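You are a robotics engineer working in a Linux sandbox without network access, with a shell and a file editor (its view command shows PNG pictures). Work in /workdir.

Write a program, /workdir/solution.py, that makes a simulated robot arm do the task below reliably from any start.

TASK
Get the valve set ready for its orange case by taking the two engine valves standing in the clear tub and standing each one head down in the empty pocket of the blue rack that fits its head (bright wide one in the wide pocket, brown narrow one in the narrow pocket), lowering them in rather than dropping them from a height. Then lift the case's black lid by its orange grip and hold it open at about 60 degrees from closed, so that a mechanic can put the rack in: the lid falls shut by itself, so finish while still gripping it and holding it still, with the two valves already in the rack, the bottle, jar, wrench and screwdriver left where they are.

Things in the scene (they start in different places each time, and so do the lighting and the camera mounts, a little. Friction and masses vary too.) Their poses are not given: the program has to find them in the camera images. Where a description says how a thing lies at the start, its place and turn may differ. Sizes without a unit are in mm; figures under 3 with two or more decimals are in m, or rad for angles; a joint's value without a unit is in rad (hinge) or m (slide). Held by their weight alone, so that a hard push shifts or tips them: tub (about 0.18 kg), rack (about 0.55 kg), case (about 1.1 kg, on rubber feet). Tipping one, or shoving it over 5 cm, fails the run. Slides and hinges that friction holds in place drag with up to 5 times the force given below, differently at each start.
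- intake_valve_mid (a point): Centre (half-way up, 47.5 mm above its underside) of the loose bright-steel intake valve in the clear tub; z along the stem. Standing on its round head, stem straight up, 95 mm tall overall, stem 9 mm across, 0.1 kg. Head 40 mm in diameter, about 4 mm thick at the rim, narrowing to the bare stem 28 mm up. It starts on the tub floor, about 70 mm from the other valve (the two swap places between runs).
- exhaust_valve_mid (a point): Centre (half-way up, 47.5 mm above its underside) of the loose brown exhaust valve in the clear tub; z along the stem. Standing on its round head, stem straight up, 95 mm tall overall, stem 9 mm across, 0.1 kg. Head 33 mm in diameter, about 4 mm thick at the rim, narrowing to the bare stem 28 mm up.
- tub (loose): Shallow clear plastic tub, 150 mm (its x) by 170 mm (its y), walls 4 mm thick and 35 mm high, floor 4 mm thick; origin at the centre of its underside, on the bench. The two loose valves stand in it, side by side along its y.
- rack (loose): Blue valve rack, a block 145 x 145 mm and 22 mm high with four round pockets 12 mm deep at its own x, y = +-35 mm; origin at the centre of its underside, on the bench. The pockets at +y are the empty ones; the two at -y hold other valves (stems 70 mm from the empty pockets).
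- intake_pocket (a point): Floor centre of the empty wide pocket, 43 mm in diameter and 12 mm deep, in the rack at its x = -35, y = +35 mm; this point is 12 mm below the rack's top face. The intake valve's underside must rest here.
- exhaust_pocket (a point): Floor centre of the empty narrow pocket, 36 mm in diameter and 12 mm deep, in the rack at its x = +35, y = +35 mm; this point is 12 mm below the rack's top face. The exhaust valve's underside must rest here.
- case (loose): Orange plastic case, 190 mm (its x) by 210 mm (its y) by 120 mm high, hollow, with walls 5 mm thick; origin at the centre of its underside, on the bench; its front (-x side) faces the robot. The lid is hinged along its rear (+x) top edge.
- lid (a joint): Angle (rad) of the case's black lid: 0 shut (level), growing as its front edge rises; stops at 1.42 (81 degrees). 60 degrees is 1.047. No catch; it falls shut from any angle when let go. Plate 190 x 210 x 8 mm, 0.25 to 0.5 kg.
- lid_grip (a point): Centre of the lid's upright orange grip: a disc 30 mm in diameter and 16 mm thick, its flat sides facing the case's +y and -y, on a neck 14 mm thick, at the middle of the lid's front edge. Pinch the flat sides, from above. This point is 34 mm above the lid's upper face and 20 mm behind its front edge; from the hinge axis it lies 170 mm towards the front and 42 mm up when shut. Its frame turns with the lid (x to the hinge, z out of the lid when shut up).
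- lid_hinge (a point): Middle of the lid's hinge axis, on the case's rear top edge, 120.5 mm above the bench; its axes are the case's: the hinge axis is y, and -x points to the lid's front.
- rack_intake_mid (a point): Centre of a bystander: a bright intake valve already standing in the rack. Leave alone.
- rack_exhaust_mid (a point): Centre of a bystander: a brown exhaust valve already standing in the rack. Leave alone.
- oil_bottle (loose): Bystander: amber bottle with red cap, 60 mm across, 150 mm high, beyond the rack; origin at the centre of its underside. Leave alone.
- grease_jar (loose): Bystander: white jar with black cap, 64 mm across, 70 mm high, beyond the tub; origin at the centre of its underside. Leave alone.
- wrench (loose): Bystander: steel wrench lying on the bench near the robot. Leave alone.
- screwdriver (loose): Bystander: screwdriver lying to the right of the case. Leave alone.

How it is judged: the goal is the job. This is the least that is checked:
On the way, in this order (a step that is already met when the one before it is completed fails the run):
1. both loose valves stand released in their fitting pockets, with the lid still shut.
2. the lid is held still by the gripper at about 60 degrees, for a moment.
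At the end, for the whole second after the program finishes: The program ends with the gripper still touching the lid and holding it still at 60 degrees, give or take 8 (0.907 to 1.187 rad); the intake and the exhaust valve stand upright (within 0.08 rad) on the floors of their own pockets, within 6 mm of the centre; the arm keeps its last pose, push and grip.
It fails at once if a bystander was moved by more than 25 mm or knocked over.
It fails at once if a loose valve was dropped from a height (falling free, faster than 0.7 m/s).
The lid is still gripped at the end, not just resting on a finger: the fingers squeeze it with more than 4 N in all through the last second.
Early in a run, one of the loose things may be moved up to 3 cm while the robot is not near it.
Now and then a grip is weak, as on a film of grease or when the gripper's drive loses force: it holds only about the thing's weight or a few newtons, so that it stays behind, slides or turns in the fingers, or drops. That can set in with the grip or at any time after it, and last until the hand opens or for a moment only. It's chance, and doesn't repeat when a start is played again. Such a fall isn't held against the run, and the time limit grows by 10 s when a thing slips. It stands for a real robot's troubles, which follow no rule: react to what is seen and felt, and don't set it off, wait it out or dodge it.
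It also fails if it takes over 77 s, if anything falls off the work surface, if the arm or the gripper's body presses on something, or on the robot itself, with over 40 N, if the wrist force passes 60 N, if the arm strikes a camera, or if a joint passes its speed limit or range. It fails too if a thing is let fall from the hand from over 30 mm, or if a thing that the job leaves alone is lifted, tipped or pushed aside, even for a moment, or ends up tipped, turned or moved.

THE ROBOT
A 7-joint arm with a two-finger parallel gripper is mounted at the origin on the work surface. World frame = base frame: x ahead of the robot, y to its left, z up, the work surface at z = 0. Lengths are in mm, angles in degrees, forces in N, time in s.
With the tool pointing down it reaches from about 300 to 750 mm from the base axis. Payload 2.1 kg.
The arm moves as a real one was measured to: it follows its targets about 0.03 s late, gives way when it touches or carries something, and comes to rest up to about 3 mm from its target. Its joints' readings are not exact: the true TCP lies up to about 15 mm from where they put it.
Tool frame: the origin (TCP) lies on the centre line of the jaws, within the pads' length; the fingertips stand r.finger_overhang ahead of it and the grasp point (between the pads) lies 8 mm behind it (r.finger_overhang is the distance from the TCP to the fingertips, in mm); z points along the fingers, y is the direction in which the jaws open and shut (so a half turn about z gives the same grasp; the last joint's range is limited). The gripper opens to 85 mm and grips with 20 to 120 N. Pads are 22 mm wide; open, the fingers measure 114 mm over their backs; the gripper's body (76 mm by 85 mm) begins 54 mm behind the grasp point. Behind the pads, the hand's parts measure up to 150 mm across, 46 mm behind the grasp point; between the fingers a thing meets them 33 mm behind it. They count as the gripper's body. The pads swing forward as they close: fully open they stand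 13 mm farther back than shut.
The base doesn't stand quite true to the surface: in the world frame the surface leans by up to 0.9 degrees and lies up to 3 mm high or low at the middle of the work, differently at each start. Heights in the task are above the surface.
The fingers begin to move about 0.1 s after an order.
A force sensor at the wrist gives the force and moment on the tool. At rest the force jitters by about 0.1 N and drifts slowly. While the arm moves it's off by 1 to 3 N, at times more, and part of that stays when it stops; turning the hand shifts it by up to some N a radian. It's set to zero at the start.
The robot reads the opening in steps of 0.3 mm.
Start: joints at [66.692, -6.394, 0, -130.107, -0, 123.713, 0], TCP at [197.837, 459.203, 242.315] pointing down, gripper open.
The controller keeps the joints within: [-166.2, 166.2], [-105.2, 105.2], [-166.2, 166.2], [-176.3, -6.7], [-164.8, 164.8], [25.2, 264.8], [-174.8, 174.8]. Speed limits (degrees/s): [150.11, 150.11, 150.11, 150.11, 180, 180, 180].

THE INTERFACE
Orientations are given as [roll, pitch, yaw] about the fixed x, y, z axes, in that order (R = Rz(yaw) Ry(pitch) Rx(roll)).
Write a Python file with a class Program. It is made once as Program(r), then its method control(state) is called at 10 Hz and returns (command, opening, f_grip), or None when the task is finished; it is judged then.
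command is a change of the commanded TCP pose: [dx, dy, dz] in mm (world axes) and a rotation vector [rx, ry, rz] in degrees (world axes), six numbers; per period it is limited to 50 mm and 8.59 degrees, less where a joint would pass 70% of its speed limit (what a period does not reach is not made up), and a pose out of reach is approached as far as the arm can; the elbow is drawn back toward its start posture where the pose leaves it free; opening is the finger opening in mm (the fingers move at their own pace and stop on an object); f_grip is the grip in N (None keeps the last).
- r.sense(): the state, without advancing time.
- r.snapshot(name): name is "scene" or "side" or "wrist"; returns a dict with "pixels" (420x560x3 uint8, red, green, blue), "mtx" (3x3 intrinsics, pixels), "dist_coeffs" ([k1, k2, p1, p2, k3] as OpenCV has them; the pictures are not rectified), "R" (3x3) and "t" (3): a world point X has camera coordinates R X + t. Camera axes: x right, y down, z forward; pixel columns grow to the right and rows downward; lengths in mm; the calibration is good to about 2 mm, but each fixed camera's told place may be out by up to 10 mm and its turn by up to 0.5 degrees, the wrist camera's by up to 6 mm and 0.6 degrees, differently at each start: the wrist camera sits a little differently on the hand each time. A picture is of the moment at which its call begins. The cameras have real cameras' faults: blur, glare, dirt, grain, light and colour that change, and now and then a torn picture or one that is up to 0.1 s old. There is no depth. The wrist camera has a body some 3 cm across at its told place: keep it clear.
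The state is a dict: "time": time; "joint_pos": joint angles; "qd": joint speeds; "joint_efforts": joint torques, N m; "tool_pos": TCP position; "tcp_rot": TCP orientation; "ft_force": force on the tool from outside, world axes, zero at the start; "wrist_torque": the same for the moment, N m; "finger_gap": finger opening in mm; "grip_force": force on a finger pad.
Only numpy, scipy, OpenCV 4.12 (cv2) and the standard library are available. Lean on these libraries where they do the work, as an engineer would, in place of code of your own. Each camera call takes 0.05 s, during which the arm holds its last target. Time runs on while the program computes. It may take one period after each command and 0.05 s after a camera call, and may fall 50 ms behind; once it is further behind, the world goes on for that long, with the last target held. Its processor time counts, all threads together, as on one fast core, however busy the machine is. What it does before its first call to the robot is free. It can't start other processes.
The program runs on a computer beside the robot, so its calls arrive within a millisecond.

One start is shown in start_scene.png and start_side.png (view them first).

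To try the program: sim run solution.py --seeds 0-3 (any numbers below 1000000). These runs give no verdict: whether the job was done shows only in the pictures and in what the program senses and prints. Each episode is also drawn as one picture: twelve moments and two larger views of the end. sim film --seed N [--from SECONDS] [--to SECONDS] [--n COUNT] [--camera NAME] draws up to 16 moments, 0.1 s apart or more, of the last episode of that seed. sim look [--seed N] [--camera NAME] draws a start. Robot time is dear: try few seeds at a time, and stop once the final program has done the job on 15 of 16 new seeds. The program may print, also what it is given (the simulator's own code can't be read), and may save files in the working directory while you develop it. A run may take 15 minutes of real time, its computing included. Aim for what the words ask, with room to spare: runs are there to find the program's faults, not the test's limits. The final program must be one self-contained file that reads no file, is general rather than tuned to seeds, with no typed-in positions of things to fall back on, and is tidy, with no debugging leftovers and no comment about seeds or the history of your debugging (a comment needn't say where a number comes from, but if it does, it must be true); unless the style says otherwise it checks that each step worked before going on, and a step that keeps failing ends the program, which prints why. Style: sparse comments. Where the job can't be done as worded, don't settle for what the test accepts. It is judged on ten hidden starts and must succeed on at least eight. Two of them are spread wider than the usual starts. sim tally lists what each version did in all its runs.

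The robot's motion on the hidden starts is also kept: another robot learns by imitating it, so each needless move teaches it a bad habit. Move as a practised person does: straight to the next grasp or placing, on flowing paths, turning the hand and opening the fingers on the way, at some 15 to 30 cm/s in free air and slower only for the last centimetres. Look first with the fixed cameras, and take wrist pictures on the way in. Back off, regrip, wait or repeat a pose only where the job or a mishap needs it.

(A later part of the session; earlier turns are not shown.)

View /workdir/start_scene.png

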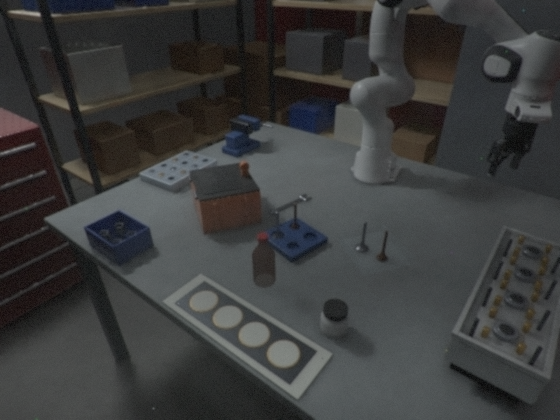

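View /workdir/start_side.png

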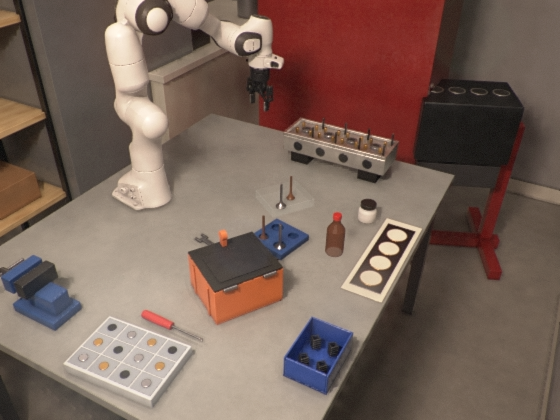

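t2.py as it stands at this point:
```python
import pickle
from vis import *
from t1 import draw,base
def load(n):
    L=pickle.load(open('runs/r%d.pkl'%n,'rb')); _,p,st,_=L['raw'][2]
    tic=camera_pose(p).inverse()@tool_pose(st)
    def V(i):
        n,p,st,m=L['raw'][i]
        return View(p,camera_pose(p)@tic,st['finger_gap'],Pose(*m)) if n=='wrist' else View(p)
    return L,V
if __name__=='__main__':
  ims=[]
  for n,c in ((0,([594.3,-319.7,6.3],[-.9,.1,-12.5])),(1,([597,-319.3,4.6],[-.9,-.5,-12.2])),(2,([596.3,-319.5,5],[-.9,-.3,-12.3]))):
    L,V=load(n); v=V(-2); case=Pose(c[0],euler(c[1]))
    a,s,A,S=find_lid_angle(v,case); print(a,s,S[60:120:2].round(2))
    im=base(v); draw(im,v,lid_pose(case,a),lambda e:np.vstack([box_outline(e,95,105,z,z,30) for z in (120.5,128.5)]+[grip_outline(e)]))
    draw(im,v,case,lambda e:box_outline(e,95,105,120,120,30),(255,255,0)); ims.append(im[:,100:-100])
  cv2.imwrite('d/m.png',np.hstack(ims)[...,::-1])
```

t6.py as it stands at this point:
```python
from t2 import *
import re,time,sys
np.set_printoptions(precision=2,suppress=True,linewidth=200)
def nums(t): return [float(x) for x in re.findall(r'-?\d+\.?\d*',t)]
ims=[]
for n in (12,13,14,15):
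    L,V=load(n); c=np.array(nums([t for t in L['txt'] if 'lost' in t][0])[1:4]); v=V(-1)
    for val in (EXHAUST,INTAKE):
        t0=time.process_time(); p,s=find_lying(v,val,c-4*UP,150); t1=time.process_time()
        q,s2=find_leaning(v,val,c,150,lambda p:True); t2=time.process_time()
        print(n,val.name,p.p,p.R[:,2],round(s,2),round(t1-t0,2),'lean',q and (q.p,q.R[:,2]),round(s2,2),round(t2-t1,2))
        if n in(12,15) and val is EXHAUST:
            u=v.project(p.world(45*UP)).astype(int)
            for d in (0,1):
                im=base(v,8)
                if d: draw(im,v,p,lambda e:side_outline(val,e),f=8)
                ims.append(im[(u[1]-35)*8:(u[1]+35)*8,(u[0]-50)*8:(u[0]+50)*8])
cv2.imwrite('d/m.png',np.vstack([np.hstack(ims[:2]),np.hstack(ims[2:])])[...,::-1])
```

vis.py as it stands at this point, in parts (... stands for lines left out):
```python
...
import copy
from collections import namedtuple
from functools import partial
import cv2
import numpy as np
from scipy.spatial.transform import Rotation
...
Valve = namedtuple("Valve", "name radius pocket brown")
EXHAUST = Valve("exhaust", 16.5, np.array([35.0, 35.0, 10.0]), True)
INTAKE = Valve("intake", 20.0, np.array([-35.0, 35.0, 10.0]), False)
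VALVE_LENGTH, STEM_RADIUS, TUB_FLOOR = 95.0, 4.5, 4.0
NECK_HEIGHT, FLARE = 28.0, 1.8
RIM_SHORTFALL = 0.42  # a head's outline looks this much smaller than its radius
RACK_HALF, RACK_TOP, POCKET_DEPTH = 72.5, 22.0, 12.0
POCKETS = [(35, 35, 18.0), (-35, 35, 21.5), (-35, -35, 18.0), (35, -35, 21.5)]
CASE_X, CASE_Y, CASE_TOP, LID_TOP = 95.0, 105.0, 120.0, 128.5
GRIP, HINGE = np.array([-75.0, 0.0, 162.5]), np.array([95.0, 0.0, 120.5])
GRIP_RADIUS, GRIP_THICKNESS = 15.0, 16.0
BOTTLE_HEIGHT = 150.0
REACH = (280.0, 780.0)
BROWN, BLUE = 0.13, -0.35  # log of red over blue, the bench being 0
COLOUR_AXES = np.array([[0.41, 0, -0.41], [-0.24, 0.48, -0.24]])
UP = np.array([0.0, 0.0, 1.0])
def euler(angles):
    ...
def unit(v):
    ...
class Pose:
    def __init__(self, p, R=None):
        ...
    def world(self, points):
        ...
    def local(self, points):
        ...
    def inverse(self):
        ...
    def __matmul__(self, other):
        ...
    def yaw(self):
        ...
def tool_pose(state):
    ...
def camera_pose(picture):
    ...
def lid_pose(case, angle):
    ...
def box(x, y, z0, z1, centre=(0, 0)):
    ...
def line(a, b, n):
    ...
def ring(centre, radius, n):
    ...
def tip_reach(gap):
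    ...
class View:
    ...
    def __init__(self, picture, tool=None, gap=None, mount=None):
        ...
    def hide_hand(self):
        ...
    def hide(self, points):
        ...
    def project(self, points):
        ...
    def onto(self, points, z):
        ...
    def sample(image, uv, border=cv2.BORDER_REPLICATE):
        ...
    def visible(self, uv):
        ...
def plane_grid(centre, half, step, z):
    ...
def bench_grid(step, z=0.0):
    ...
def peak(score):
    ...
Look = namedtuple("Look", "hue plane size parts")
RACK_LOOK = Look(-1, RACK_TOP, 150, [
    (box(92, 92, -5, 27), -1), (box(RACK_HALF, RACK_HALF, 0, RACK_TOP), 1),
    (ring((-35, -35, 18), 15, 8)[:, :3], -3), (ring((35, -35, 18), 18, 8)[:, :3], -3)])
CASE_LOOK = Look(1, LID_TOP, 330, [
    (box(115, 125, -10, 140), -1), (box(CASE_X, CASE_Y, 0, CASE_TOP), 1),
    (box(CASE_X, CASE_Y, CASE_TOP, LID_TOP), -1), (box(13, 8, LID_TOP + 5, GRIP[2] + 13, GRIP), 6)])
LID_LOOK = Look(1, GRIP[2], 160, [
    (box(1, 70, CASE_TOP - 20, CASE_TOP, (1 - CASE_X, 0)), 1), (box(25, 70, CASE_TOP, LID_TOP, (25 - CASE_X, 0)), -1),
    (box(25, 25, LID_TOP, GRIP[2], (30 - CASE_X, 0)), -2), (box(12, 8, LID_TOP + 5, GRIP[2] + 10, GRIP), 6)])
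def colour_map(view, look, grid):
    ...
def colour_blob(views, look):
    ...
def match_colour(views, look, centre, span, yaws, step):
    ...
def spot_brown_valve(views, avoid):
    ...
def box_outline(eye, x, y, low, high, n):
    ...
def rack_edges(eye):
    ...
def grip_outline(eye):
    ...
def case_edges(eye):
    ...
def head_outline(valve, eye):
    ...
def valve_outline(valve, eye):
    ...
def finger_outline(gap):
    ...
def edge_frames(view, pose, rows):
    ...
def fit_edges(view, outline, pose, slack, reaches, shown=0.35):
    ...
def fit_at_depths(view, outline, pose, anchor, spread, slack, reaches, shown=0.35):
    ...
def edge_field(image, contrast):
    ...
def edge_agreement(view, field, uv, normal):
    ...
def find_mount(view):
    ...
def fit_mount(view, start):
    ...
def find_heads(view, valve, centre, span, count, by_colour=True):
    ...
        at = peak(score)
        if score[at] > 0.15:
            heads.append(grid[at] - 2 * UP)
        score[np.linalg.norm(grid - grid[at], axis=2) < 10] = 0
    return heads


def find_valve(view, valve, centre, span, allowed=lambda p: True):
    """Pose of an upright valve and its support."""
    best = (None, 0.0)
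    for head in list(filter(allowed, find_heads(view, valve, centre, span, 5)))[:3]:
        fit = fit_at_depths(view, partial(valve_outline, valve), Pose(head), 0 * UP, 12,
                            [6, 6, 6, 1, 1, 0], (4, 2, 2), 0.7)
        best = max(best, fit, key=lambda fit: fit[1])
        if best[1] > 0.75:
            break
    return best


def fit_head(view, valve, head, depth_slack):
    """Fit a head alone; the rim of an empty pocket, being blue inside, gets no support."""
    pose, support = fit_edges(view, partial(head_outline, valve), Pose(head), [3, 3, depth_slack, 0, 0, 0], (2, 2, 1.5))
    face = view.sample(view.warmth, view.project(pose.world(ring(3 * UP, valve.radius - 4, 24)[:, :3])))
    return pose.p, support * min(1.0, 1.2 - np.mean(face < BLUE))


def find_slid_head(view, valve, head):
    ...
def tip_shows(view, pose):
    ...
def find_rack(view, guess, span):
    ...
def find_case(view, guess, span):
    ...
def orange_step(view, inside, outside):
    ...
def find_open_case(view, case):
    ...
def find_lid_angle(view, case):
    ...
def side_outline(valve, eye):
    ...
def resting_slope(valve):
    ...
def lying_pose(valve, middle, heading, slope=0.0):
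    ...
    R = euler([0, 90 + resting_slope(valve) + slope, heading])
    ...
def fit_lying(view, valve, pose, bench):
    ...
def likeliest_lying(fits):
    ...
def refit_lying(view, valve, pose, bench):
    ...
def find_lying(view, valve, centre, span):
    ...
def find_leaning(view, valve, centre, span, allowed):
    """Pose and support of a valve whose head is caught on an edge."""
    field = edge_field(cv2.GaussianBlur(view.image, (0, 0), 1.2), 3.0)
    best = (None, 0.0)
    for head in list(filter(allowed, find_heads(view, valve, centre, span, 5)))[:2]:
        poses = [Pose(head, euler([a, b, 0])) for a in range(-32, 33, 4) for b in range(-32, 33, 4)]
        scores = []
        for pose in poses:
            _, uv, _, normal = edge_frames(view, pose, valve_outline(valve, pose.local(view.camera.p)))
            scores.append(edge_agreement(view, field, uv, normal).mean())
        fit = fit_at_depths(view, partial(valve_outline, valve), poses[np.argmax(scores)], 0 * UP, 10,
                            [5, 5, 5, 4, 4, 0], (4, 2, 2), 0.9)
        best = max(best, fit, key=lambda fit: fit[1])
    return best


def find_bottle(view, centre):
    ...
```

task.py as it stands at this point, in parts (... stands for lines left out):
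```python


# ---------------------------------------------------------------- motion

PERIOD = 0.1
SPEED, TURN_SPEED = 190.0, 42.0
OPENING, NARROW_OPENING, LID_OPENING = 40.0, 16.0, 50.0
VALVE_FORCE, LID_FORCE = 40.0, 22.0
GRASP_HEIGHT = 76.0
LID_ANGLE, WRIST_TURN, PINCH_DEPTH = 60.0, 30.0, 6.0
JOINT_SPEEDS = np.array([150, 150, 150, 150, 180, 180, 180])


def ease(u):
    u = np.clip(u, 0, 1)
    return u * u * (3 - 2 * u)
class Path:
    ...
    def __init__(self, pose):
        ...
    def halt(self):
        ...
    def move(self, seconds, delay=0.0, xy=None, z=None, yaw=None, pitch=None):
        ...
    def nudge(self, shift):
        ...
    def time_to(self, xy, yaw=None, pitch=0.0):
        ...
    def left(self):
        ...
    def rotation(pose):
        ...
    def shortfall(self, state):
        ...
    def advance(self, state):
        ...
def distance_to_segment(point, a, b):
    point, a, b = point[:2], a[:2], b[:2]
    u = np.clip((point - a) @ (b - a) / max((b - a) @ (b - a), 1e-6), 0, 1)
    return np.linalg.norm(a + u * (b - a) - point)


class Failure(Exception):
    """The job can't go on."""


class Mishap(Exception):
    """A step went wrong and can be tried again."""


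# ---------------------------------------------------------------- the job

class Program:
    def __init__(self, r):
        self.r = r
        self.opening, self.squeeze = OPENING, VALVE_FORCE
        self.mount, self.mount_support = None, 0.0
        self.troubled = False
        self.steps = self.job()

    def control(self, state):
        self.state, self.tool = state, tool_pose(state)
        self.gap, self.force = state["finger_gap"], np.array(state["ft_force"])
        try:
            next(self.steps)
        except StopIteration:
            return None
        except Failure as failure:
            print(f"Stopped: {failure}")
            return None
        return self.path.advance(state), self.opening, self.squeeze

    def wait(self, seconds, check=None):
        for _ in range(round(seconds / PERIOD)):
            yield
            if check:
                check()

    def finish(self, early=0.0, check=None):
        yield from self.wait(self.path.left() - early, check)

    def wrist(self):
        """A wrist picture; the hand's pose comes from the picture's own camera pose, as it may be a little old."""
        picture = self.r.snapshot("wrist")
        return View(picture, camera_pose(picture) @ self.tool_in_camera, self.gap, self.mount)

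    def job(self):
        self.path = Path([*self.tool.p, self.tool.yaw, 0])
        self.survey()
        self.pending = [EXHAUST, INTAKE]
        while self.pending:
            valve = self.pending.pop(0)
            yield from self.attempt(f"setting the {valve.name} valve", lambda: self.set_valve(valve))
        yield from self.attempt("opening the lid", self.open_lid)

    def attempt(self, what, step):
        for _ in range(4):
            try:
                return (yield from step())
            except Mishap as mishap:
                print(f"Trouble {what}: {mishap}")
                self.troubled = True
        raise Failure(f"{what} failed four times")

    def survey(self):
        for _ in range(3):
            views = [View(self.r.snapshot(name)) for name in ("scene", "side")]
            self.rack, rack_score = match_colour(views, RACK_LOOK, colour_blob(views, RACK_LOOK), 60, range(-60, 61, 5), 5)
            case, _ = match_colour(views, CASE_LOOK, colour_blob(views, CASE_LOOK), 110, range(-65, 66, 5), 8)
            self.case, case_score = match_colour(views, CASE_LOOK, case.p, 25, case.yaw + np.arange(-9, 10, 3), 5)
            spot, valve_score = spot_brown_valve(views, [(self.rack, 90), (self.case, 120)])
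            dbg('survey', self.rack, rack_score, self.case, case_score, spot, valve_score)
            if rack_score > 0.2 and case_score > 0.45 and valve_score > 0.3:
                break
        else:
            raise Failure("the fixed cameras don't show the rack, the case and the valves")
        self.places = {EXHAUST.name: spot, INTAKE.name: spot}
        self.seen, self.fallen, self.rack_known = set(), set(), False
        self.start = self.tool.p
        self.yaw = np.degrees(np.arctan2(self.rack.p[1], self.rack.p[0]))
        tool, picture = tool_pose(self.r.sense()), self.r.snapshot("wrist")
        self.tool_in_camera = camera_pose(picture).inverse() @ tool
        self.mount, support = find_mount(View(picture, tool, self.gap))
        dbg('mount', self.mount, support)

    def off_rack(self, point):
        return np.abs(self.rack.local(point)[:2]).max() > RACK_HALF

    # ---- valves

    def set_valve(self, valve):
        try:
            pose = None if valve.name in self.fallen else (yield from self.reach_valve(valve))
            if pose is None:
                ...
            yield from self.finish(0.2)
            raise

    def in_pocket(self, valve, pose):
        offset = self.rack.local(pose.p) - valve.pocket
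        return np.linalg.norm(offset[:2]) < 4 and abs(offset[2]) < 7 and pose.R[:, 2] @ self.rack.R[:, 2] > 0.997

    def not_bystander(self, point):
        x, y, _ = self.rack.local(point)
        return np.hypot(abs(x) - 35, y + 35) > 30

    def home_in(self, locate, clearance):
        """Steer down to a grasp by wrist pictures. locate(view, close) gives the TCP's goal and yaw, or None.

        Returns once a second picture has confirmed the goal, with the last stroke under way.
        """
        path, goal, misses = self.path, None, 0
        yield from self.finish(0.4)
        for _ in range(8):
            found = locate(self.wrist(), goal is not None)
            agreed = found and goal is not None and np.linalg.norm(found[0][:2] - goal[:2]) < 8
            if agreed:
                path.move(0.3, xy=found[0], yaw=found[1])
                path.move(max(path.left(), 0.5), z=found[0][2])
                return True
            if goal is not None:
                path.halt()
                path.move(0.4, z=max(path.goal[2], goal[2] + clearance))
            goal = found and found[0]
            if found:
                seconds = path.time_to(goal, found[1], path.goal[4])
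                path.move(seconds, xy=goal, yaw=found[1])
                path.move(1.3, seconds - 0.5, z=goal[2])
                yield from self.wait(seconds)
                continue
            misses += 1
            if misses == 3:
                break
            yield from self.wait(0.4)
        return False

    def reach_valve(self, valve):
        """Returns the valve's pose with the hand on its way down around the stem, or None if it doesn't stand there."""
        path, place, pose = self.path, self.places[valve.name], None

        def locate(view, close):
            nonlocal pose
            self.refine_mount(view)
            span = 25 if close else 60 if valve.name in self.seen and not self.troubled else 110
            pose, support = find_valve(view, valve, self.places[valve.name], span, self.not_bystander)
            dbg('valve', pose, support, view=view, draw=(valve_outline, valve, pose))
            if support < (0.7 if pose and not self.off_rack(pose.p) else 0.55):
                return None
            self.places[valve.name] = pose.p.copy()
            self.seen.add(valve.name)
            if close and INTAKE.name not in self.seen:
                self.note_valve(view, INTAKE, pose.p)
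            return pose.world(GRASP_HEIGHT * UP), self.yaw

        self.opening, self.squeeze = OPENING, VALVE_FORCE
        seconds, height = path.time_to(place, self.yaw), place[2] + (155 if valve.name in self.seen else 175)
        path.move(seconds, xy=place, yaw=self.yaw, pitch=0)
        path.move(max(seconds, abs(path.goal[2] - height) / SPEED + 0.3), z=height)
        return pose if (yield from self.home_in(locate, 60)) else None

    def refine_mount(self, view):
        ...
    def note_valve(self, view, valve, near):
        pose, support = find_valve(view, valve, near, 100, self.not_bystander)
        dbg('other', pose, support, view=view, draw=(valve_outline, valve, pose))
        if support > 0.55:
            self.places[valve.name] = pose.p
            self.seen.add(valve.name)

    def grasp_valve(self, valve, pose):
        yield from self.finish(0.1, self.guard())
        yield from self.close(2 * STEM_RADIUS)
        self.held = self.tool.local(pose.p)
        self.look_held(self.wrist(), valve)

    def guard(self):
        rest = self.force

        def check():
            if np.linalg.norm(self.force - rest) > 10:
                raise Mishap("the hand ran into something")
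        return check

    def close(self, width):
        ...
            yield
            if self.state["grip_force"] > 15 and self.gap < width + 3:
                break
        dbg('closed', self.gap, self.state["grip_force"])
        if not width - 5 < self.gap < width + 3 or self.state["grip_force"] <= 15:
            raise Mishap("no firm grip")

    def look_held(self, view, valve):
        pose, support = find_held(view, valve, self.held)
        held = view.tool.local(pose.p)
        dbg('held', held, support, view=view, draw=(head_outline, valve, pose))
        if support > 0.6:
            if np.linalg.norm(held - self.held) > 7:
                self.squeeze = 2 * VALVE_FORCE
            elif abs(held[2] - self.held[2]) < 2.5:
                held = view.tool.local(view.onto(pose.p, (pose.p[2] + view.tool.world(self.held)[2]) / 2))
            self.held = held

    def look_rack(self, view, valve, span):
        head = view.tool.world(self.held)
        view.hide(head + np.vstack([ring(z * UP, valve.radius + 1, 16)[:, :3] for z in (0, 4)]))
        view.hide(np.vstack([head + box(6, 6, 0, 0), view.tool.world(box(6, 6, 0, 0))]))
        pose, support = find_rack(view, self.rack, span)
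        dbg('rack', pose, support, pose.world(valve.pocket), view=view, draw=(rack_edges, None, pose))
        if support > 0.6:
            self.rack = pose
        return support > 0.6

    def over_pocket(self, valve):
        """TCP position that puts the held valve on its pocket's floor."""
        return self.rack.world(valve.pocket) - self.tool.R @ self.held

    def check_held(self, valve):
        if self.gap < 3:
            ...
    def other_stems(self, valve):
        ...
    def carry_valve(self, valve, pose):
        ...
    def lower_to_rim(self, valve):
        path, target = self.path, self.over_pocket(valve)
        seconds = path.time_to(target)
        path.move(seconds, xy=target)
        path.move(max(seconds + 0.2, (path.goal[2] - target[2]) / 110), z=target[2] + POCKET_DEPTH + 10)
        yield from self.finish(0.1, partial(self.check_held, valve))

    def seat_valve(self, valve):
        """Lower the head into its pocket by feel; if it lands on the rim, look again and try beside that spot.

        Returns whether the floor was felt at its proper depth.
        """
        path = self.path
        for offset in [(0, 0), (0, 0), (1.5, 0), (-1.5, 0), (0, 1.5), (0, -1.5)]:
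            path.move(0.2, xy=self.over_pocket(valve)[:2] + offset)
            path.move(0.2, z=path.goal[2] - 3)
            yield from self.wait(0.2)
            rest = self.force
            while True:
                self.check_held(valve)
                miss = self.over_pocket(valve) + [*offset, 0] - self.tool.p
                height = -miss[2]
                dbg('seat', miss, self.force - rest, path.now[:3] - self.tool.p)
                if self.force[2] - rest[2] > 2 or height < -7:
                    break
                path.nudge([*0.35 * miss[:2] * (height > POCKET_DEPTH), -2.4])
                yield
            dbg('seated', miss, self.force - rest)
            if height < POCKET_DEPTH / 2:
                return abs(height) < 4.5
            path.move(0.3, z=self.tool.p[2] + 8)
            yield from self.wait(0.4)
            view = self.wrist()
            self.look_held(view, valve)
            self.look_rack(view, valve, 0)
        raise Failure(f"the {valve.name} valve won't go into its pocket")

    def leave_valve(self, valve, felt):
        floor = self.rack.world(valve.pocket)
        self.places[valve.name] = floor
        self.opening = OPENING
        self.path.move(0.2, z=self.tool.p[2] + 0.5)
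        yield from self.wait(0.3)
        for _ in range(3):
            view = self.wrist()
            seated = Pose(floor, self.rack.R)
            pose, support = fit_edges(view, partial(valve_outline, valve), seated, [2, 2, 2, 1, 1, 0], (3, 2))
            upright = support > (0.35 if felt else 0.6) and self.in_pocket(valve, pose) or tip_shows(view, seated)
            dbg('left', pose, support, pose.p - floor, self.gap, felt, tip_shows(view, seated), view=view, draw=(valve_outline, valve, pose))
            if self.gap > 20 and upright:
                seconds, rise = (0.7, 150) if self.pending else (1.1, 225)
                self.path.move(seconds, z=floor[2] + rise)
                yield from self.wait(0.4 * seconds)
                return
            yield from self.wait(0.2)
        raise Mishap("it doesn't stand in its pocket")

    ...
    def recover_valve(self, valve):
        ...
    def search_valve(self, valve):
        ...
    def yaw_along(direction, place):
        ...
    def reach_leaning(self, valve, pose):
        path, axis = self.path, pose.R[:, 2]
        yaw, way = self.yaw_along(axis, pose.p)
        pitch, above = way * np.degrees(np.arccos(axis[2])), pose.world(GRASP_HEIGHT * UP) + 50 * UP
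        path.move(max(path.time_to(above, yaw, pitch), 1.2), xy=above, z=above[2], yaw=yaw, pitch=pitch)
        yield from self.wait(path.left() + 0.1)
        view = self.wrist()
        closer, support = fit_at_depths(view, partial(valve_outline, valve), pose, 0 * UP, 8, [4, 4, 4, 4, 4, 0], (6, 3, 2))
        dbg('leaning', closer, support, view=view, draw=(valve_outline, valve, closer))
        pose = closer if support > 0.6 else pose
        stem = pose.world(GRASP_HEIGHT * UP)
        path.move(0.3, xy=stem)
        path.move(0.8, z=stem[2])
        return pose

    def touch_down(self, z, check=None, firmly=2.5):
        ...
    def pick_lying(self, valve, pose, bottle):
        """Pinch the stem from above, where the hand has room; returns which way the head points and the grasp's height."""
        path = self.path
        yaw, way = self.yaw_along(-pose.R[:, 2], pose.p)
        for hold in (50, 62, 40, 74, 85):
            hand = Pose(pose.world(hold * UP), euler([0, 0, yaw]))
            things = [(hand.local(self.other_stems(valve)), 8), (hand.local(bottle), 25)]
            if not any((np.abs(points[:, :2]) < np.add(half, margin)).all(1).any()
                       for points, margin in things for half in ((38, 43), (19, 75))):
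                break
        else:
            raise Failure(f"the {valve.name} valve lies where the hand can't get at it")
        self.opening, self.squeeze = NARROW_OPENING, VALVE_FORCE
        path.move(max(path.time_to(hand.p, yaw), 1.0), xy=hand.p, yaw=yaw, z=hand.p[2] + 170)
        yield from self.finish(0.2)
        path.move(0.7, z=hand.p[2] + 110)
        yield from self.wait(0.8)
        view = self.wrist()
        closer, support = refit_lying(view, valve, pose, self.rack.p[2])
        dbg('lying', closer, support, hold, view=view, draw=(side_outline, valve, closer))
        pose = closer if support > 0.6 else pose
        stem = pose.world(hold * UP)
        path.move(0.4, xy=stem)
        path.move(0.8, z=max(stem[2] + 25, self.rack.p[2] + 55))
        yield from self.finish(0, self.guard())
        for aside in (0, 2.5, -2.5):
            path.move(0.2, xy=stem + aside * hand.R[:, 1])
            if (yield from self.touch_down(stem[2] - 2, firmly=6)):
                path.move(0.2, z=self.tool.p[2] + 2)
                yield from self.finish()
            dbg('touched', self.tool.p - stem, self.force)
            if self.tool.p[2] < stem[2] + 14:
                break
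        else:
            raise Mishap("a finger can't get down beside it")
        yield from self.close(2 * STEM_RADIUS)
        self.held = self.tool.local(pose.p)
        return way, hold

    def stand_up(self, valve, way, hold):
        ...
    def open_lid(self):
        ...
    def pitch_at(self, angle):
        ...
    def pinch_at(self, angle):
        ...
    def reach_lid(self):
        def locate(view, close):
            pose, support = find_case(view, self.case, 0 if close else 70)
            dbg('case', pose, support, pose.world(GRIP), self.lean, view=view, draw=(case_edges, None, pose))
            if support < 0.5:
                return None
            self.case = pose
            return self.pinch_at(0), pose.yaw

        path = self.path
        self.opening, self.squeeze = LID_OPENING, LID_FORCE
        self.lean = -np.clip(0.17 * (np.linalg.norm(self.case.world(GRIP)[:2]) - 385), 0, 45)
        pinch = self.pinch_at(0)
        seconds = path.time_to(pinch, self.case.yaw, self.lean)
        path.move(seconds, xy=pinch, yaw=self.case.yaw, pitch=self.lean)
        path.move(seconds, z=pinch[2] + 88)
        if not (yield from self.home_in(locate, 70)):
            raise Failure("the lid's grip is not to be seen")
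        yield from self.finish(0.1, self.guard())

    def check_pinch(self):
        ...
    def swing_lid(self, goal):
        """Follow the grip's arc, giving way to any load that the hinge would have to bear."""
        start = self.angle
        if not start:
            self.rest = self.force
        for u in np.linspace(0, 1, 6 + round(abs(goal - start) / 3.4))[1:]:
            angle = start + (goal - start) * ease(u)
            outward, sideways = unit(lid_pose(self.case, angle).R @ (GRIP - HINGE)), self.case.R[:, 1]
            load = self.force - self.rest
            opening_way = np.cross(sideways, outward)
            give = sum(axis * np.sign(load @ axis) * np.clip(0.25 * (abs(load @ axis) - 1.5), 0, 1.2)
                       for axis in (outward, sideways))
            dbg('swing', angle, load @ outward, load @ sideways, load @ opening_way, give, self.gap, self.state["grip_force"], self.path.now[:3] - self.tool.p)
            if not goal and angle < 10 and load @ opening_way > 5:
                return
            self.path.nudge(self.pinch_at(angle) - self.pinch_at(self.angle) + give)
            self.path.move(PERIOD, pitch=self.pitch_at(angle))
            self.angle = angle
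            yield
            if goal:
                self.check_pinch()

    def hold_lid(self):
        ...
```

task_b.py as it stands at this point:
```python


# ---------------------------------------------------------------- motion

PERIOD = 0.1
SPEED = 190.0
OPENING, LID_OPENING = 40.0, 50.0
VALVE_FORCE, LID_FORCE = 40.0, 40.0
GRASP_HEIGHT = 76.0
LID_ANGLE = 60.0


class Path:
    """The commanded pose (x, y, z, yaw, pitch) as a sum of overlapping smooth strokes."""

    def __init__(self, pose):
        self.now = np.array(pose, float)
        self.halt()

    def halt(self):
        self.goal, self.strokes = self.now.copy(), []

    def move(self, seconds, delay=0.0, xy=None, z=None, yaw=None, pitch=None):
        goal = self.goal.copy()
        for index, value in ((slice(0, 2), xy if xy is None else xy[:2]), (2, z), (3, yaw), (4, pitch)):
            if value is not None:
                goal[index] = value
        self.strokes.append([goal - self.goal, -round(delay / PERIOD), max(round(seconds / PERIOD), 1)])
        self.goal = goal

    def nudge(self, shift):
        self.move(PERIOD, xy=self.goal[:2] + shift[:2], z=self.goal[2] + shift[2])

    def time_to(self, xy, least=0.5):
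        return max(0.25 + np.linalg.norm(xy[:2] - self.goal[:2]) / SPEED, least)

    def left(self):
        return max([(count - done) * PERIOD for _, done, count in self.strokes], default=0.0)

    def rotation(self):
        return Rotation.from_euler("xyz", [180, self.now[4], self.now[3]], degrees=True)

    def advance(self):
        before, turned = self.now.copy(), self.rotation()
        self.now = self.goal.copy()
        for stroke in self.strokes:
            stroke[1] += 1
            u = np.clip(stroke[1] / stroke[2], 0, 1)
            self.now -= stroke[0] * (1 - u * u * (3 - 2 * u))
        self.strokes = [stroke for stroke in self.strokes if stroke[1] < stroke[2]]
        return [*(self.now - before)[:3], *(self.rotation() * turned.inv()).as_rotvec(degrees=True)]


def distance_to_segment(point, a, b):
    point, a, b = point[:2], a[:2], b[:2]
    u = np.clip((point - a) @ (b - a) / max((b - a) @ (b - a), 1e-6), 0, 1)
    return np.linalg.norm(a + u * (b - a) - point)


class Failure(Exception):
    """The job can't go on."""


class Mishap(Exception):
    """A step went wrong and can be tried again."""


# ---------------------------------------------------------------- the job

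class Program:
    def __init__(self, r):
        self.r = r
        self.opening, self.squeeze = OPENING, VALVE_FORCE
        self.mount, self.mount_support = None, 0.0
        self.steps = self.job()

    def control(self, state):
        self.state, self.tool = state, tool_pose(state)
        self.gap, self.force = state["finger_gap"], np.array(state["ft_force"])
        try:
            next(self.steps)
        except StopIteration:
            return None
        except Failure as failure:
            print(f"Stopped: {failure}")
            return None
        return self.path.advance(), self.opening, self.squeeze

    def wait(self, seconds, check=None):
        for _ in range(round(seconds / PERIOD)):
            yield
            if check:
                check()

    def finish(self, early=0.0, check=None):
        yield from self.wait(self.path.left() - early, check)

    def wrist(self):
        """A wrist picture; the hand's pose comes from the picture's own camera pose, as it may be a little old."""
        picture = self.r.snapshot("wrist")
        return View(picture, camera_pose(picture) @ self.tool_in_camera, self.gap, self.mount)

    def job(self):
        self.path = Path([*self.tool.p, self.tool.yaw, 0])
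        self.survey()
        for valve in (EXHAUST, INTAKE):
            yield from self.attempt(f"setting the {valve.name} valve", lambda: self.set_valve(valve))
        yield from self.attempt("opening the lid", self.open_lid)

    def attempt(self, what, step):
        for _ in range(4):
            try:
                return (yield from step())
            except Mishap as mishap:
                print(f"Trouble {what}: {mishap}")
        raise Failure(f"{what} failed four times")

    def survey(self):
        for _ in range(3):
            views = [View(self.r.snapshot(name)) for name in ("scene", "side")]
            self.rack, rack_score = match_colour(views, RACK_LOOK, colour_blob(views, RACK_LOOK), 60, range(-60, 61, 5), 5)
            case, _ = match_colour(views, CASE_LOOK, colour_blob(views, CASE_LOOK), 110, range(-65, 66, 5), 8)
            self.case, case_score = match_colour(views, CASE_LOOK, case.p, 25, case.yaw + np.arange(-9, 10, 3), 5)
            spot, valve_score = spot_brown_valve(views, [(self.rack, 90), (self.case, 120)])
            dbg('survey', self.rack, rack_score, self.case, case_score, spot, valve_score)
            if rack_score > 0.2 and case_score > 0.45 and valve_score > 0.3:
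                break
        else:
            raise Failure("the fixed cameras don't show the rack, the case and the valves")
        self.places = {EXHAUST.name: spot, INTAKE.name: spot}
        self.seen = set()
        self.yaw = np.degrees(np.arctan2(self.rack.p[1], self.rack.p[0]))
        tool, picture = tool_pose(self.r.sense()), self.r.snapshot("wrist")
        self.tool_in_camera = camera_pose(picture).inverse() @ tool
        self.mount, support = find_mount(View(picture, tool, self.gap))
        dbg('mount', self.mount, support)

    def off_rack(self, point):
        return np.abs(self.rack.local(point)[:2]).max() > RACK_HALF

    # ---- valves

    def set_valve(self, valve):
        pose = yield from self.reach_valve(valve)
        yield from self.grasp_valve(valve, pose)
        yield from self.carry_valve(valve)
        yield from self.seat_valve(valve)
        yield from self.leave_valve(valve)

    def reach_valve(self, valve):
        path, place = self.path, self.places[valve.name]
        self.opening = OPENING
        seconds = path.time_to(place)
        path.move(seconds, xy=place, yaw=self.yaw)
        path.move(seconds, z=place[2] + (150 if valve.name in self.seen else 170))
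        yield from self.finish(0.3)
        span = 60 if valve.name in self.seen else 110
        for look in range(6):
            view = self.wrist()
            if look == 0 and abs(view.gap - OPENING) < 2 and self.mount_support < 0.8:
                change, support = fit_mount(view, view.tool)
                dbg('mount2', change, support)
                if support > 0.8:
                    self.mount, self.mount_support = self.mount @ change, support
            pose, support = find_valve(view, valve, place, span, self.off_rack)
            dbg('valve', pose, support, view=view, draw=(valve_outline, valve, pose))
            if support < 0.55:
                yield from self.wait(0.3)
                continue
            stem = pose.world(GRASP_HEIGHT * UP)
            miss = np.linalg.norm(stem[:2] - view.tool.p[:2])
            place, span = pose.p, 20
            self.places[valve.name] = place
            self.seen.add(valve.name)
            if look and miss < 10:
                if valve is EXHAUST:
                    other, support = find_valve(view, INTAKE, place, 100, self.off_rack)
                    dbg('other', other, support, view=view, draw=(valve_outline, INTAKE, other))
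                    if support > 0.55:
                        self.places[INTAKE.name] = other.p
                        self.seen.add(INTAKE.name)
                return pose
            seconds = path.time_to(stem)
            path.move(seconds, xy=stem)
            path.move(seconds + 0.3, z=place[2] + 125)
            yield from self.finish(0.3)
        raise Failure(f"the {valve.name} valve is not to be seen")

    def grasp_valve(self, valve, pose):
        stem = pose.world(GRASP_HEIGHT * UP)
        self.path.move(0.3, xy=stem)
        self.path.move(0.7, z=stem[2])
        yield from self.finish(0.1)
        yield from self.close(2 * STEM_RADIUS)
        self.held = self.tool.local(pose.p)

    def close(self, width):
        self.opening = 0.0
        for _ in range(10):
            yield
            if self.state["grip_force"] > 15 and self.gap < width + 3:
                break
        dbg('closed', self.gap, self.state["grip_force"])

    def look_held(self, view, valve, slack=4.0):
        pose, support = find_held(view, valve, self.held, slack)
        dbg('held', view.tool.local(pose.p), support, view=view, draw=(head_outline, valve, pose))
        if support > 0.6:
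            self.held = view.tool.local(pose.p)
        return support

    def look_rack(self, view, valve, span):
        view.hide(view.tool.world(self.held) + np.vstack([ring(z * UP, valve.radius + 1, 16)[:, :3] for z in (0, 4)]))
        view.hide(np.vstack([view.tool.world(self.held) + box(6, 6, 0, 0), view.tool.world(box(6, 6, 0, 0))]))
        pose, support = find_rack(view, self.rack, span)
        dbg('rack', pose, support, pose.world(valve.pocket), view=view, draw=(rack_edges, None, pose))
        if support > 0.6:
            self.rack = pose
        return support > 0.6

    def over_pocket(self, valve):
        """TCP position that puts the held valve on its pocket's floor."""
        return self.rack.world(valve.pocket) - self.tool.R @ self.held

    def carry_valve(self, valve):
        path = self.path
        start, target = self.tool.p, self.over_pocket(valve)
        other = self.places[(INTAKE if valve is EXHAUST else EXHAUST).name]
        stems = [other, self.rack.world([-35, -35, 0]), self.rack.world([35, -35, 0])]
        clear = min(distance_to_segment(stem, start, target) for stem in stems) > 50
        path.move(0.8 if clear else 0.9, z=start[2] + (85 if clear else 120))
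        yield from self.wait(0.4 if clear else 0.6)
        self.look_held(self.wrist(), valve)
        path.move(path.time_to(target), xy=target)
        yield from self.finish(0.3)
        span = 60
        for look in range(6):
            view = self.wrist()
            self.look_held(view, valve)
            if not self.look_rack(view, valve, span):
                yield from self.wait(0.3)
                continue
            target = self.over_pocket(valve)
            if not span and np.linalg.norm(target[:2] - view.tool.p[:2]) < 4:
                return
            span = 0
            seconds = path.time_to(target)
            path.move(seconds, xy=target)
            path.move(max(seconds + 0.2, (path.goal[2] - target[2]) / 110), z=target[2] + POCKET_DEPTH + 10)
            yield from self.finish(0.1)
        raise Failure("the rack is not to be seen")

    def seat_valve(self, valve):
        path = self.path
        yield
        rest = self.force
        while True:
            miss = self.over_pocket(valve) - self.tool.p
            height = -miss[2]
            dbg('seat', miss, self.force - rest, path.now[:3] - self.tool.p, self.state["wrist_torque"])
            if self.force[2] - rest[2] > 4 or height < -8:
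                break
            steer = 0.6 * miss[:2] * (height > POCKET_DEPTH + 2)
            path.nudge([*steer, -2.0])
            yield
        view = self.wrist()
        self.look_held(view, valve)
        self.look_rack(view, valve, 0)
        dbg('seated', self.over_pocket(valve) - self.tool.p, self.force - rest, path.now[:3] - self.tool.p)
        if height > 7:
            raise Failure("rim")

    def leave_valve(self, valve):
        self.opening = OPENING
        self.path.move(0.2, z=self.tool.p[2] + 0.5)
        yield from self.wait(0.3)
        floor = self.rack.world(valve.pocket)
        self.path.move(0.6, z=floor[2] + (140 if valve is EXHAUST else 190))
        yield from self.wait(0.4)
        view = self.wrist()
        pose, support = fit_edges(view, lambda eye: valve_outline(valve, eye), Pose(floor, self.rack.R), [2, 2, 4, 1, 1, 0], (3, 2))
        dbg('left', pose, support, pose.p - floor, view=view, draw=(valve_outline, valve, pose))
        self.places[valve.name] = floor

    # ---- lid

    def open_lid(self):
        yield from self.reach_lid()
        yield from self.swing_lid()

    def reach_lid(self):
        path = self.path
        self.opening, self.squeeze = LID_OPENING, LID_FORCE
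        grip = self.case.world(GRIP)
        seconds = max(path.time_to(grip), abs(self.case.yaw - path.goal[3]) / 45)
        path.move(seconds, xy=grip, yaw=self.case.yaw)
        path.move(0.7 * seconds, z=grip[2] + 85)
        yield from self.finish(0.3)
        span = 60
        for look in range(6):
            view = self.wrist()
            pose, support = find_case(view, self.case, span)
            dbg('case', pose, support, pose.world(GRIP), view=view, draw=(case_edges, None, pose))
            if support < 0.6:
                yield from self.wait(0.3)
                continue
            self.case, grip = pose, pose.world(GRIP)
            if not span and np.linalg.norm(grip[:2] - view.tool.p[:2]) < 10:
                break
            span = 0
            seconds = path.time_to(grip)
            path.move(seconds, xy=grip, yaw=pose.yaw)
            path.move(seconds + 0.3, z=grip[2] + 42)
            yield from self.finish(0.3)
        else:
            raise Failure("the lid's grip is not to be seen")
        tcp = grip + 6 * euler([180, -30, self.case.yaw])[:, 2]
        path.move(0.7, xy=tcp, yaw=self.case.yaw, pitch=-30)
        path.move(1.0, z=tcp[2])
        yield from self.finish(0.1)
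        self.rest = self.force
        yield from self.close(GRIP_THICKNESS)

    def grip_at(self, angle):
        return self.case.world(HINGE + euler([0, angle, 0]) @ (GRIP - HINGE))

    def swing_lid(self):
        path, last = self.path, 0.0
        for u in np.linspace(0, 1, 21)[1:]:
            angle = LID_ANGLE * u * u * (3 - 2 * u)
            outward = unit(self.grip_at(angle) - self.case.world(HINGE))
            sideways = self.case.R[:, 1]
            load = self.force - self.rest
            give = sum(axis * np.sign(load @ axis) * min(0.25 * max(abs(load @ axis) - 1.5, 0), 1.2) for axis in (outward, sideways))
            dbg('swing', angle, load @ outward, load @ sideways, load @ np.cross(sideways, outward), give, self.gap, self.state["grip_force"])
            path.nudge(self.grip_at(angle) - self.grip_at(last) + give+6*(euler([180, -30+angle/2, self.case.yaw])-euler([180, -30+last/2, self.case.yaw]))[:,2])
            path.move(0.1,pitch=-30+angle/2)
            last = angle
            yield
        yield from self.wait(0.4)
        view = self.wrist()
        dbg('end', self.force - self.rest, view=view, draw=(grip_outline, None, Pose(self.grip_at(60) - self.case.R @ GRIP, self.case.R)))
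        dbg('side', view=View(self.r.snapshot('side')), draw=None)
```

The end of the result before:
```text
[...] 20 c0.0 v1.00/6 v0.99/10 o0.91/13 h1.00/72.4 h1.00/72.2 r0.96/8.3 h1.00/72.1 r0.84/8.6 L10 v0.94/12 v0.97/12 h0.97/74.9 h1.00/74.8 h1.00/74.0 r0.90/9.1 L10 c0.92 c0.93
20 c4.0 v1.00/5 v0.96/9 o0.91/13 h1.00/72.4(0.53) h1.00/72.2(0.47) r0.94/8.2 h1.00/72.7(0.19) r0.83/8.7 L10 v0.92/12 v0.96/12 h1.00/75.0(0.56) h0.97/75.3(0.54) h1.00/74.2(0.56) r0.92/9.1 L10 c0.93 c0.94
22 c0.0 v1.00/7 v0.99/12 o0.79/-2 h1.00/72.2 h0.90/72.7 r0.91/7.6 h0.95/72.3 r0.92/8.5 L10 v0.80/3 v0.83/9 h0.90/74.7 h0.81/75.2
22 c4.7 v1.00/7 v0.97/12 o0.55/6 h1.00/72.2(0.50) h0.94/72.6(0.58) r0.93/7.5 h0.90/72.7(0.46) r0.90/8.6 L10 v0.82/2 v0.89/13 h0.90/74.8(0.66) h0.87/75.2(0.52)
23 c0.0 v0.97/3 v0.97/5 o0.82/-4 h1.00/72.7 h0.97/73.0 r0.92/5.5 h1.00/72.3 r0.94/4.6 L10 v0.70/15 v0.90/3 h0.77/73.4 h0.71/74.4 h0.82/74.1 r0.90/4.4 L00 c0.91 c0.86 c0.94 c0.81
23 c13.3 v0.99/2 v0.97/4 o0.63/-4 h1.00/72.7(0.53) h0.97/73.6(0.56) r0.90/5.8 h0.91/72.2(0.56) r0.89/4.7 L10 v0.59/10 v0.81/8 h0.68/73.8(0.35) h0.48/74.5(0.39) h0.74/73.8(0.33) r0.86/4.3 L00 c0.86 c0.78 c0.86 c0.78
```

```bash
cd /workdir; python3 - <<'E'
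s=open('vis.py').read()
def sub(a,b):
    global s
    assert a in s,a
    s=s.replace(a,b)
def rep(a,b,new):
    global s
    i=s.index(a); j=s.index(b,i); s=s[:i]+new+s[j:]
rep("def find_valve","def fit_head",'''def likely_heads(view, valve, centre, span, allowed, count):
    return [head for head in find_heads(view, valve, centre, span, count + 3) if allowed(Pose(head))][:count]


def find_valve(view, valve, centre, span, allowed):
    """Pose and support of an upright valve near centre."""
    best = (None, 0.0)
    for head in likely_heads(view, valve, centre, span, allowed, 3):
        fit = fit_at_depths(view, partial(valve_outline, valve), Pose(head), 0 * UP, 12,
                            [6, 6, 6, 1, 1, 0], (4, 2, 2), 0.7)
        if fit[1] > best[1] and allowed(fit[0]):
            best = fit
        if best[1] > 0.75:
            break
    return best


''')
sub("list(filter(allowed, find_heads(view, valve, centre, span, 5)))[:2]","likely_heads(view, valve, centre, span, allowed, 2)")
sub('''(4, 2, 2), 0.9)
        best = max(best, fit, key=lambda fit: fit[1])''','''(4, 2, 2), 0.9)
        if fit[1] > best[1] and allowed(fit[0]):
            best = fit''')
open('vis.py','w').write(s)

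s=open('task.py').read()
sub("60.0, 30.0, 6.0","60.0, 30.0, 6.0")
sub("40.0, 22.0\n","40.0, 20.0\n")
rep("    def not_bystander","    def home_in",'''    def could_be(self, valve, pose):
        """Whether a valve at pose is clear of the other three, head and stem."""
        stems = self.other_stems(valve)[0 if len(self.seen - {valve.name}) else 1:]
        points = pose.world(np.outer([0, GRASP_HEIGHT], UP))
        return np.linalg.norm(points[:, None, :2] - stems[:, :2], axis=2).min() > 26

''')
s=s.replace("self.not_bystander","partial(self.could_be, valve)")
rep("        def locate(view, close):\n            nonlocal pose","        self.opening, self.squeeze = OPENING, VALVE_FORCE\n        seconds",'''        def locate(view, close):
            nonlocal pose
            self.refine_mount(view)
            span = 25 if close else 60 if valve.name in self.seen and not self.troubled else 110
            pose, support = find_valve(view, valve, pose.p if close else place, span, partial(self.could_be, valve))
            dbg('valve', pose, support, view=view, draw=(valve_outline, valve, pose))
            if support < (0.62 if self.troubled else 0.55 if close else 0.45):
                return None
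            if close:
                self.places[valve.name] = pose.p.copy()
                self.seen.add(valve.name)
                if INTAKE.name not in self.seen:
                    self.note_valve(view, INTAKE, pose.p)
            return pose.world(GRASP_HEIGHT * UP), self.yaw

''')
sub('''        if support > 0.55:
            self.places[valve.name] = pose.p
''','''        if support > 0.5:
            self.places[valve.name] = np.array([*pose.p[:2], near[2]])
''')
rep("    def off_rack","    # ---- valves","")
sub('''        self.held = self.tool.local(pose.p)
        self.look_held(self.wrist(), valve)
''','''        self.held, self.held_weight = self.tool.local(pose.p), 0.2
        if not any(self.look_held(self.wrist(), valve) for _ in range(3)):
            raise Mishap("its head doesn't show below the fingers")
''')
rep("    def look_held","    def look_rack",'''    def look_held(self, view, valve):
        """Update where the head hangs in the hand: its depth is averaged unless it has clearly moved."""
        last = view.tool.world(self.held)
        head, support = fit_head(view, valve, last, 3)
        if support < 0.8:
            slid, slid_support = find_slid_head(view, valve, last)
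            if slid_support > max(0.8, support + 0.2) and view.tool.local(slid)[2] < VALVE_LENGTH + 12:
                head, support = slid, slid_support
        dbg('held0', view.tool.local(head), support)
        if support > 0.8 and np.linalg.norm(head - last) > 3.5:
            self.held_weight = 0.0
            if np.linalg.norm(head - last) > 8:
                self.squeeze = 1.5 * VALVE_FORCE
        weight = support ** 4
        depth = last[2] + (head[2] - last[2]) * weight / max(self.held_weight + weight, 1e-6)
        head, support = fit_head(view, valve, view.onto(head if support > 0.8 else last, depth), 0)
        dbg('held', view.tool.local(head), support, view=view, draw=(head_outline, valve, Pose(head)))
        if support > 0.4:
            self.held, self.held_weight = view.tool.local(head), self.held_weight + weight
        return support > 0.4

''')
sub('''        yield from self.finish(0.1, partial(self.check_held, valve))
''','''        rest = self.force
        while path.left() > 0.15:
            yield
            self.check_held(valve)
            if self.force[2] - rest[2] > 7:
                path.halt()
                path.move(0.4, z=self.tool.p[2] + 15)
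''')
rep("    def seat_valve","    def leave_valve",'''    def seat_valve(self, valve):
        """Lower the head until it bears on something; if that is the rim, look again and try beside that spot.

        Returns whether the floor was felt at its proper depth.
        """
        path = self.path
        lowest = self.rack.world(valve.pocket)[2] + GRASP_HEIGHT - 16
        for tries, offset in enumerate([(0, 0), (0, 0), (1.5, 0), (-1.5, 0), (0, 1.5), (0, -1.5)]):
            if tries:
                path.move(0.3, z=self.tool.p[2] + 9)
                yield from self.wait(0.4)
                view = self.wrist()
                self.look_held(view, valve)
                self.look_rack(view, valve, 0)
            path.move(0.2, xy=self.over_pocket(valve)[:2] + offset)
            path.move(0.2, z=path.goal[2] - 3)
            yield from self.wait(0.2)
            rest = self.force
            while True:
                self.check_held(valve)
                miss = self.over_pocket(valve) + [*offset, 0] - self.tool.p
                height = -miss[2]
                dbg('seat', miss, self.force - rest, path.now[:3] - self.tool.p)
                if self.force[2] - rest[2] > 2 or self.tool.p[2] < lowest:
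                    break
                path.nudge([*0.35 * miss[:2] * (height > POCKET_DEPTH), -2.4 if height > 4 else -1.8])
                yield
            dbg('seated', miss, self.force - rest)
            if height < POCKET_DEPTH / 2:
                return abs(height) < 4.5
        raise Mishap("it won't go into its pocket")

''')
sub('''            upright = support > (0.35 if felt else 0.6) and self.in_pocket(valve, pose) or tip_shows(view, seated)
''','''            head, tip = support > (0.35 if felt else 0.55) and self.in_pocket(valve, pose), tip_shows(view, seated)
            upright = (head or tip) if felt else (head and tip)
''')
sub('''        pose = closer if support > 0.6 else pose
        stem = pose.world(GRASP_HEIGHT * UP)
        path.move(0.3, xy=stem)
        path.move(0.8, z=stem[2])
        return pose
''','''        if support < 0.65 or not self.could_be(valve, closer):
            raise Mishap("a closer look doesn't show it")
        stem = closer.world(GRASP_HEIGHT * UP)
        path.move(0.3, xy=stem)
        path.move(0.8, z=stem[2])
        return closer
''')
sub('''        pose = closer if support > 0.6 else pose
        stem = pose.world(hold * UP)''','''        if support < 0.6:
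            raise Mishap("a closer look doesn't show it")
        pose, stem = closer, closer.world(hold * UP)''')
sub("if not goal and angle < 10 and load @ opening_way > 5:","if not goal and (self.gap < GRIP_THICKNESS - 3 or angle < 10 and load @ opening_way > 5):")
open('task.py','w').write(s)
E
cat > t6.py <<'E'
from t2 import *
import re,time,sys
np.set_printoptions(precision=2,suppress=True,linewidth=200)
ims=[]
for n,i,c,val in ((12,-1,(485,148,4),EXHAUST),(15,-1,(630,205,8),EXHAUST),(21,18,(448,160,8),EXHAUST),(22,17,(570,10,8),INTAKE),(24,12,(480,60,8),INTAKE),(24,16,(480,60,8),INTAKE),(24,19,(480,60,8),INTAKE),(24,20,(480,60,8),INTAKE),(13,-1,(518,96,4),INTAKE),(14,-1,(564,320,4),INTAKE)):
    L,V=load(n); c=np.array(c,float); v=V(i)
    t0=time.process_time(); p,s=find_lying(v,val,c,150); t1=time.process_time()
    print(n,val.name,p.p,p.R[:,2],round(s,2),round(t1-t0,2))
    im=cv2.resize(L['raw'][i][1]['pixels'],None,fx=3,fy=3); draw(im,v,p,lambda e:side_outline(val,e),f=3)
    u=np.clip(v.project(p.world(45*UP)).astype(int),70,[490,350]); ims.append(im[(u[1]-70)*3:(u[1]+70)*3,(u[0]-60)*3:(u[0]+60)*3])
cv2.imwrite('d/m.png',np.vstack([np.hstack(ims[:5]),np.hstack(ims[5:])])[...,::-1])
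E
python3 t6.py
```

View /workdir/d/m.png

```text
12 exhaust [481.29 173.9   20.16] [ 0.36  0.92 -0.15] 1.0 0.9
15 exhaust [659.13 202.49  34.99] [ 0.75 -0.59 -0.3 ] 0.81 0.95
21 exhaust [511.36 133.19  -1.61] [ 0.96  0.21 -0.2 ] -0.0 0.96
22 intake [562.89   5.38  10.02] [-0.38 -0.93 -0.03] 0.61 1.0
24 intake [462.63 113.12  21.09] [-0.96  0.18 -0.19] 0.72 0.98
24 intake [465.4  110.23   9.64] [-0.98  0.12  0.19] 0.62 0.92
24 intake [458.19 104.24  34.86] [-0.95  0.21 -0.23] 0.71 0.83
24 intake [463.24 125.75  21.08] [-0.98  0.08 -0.15] 0.66 0.98
13 intake [432.52 -74.75  47.73] [-0.06  0.9  -0.44] 0.63 1.0
14 intake [673.45 329.19  34.59] [-0.29 -0.93 -0.2 ] 0.65 0.89
```

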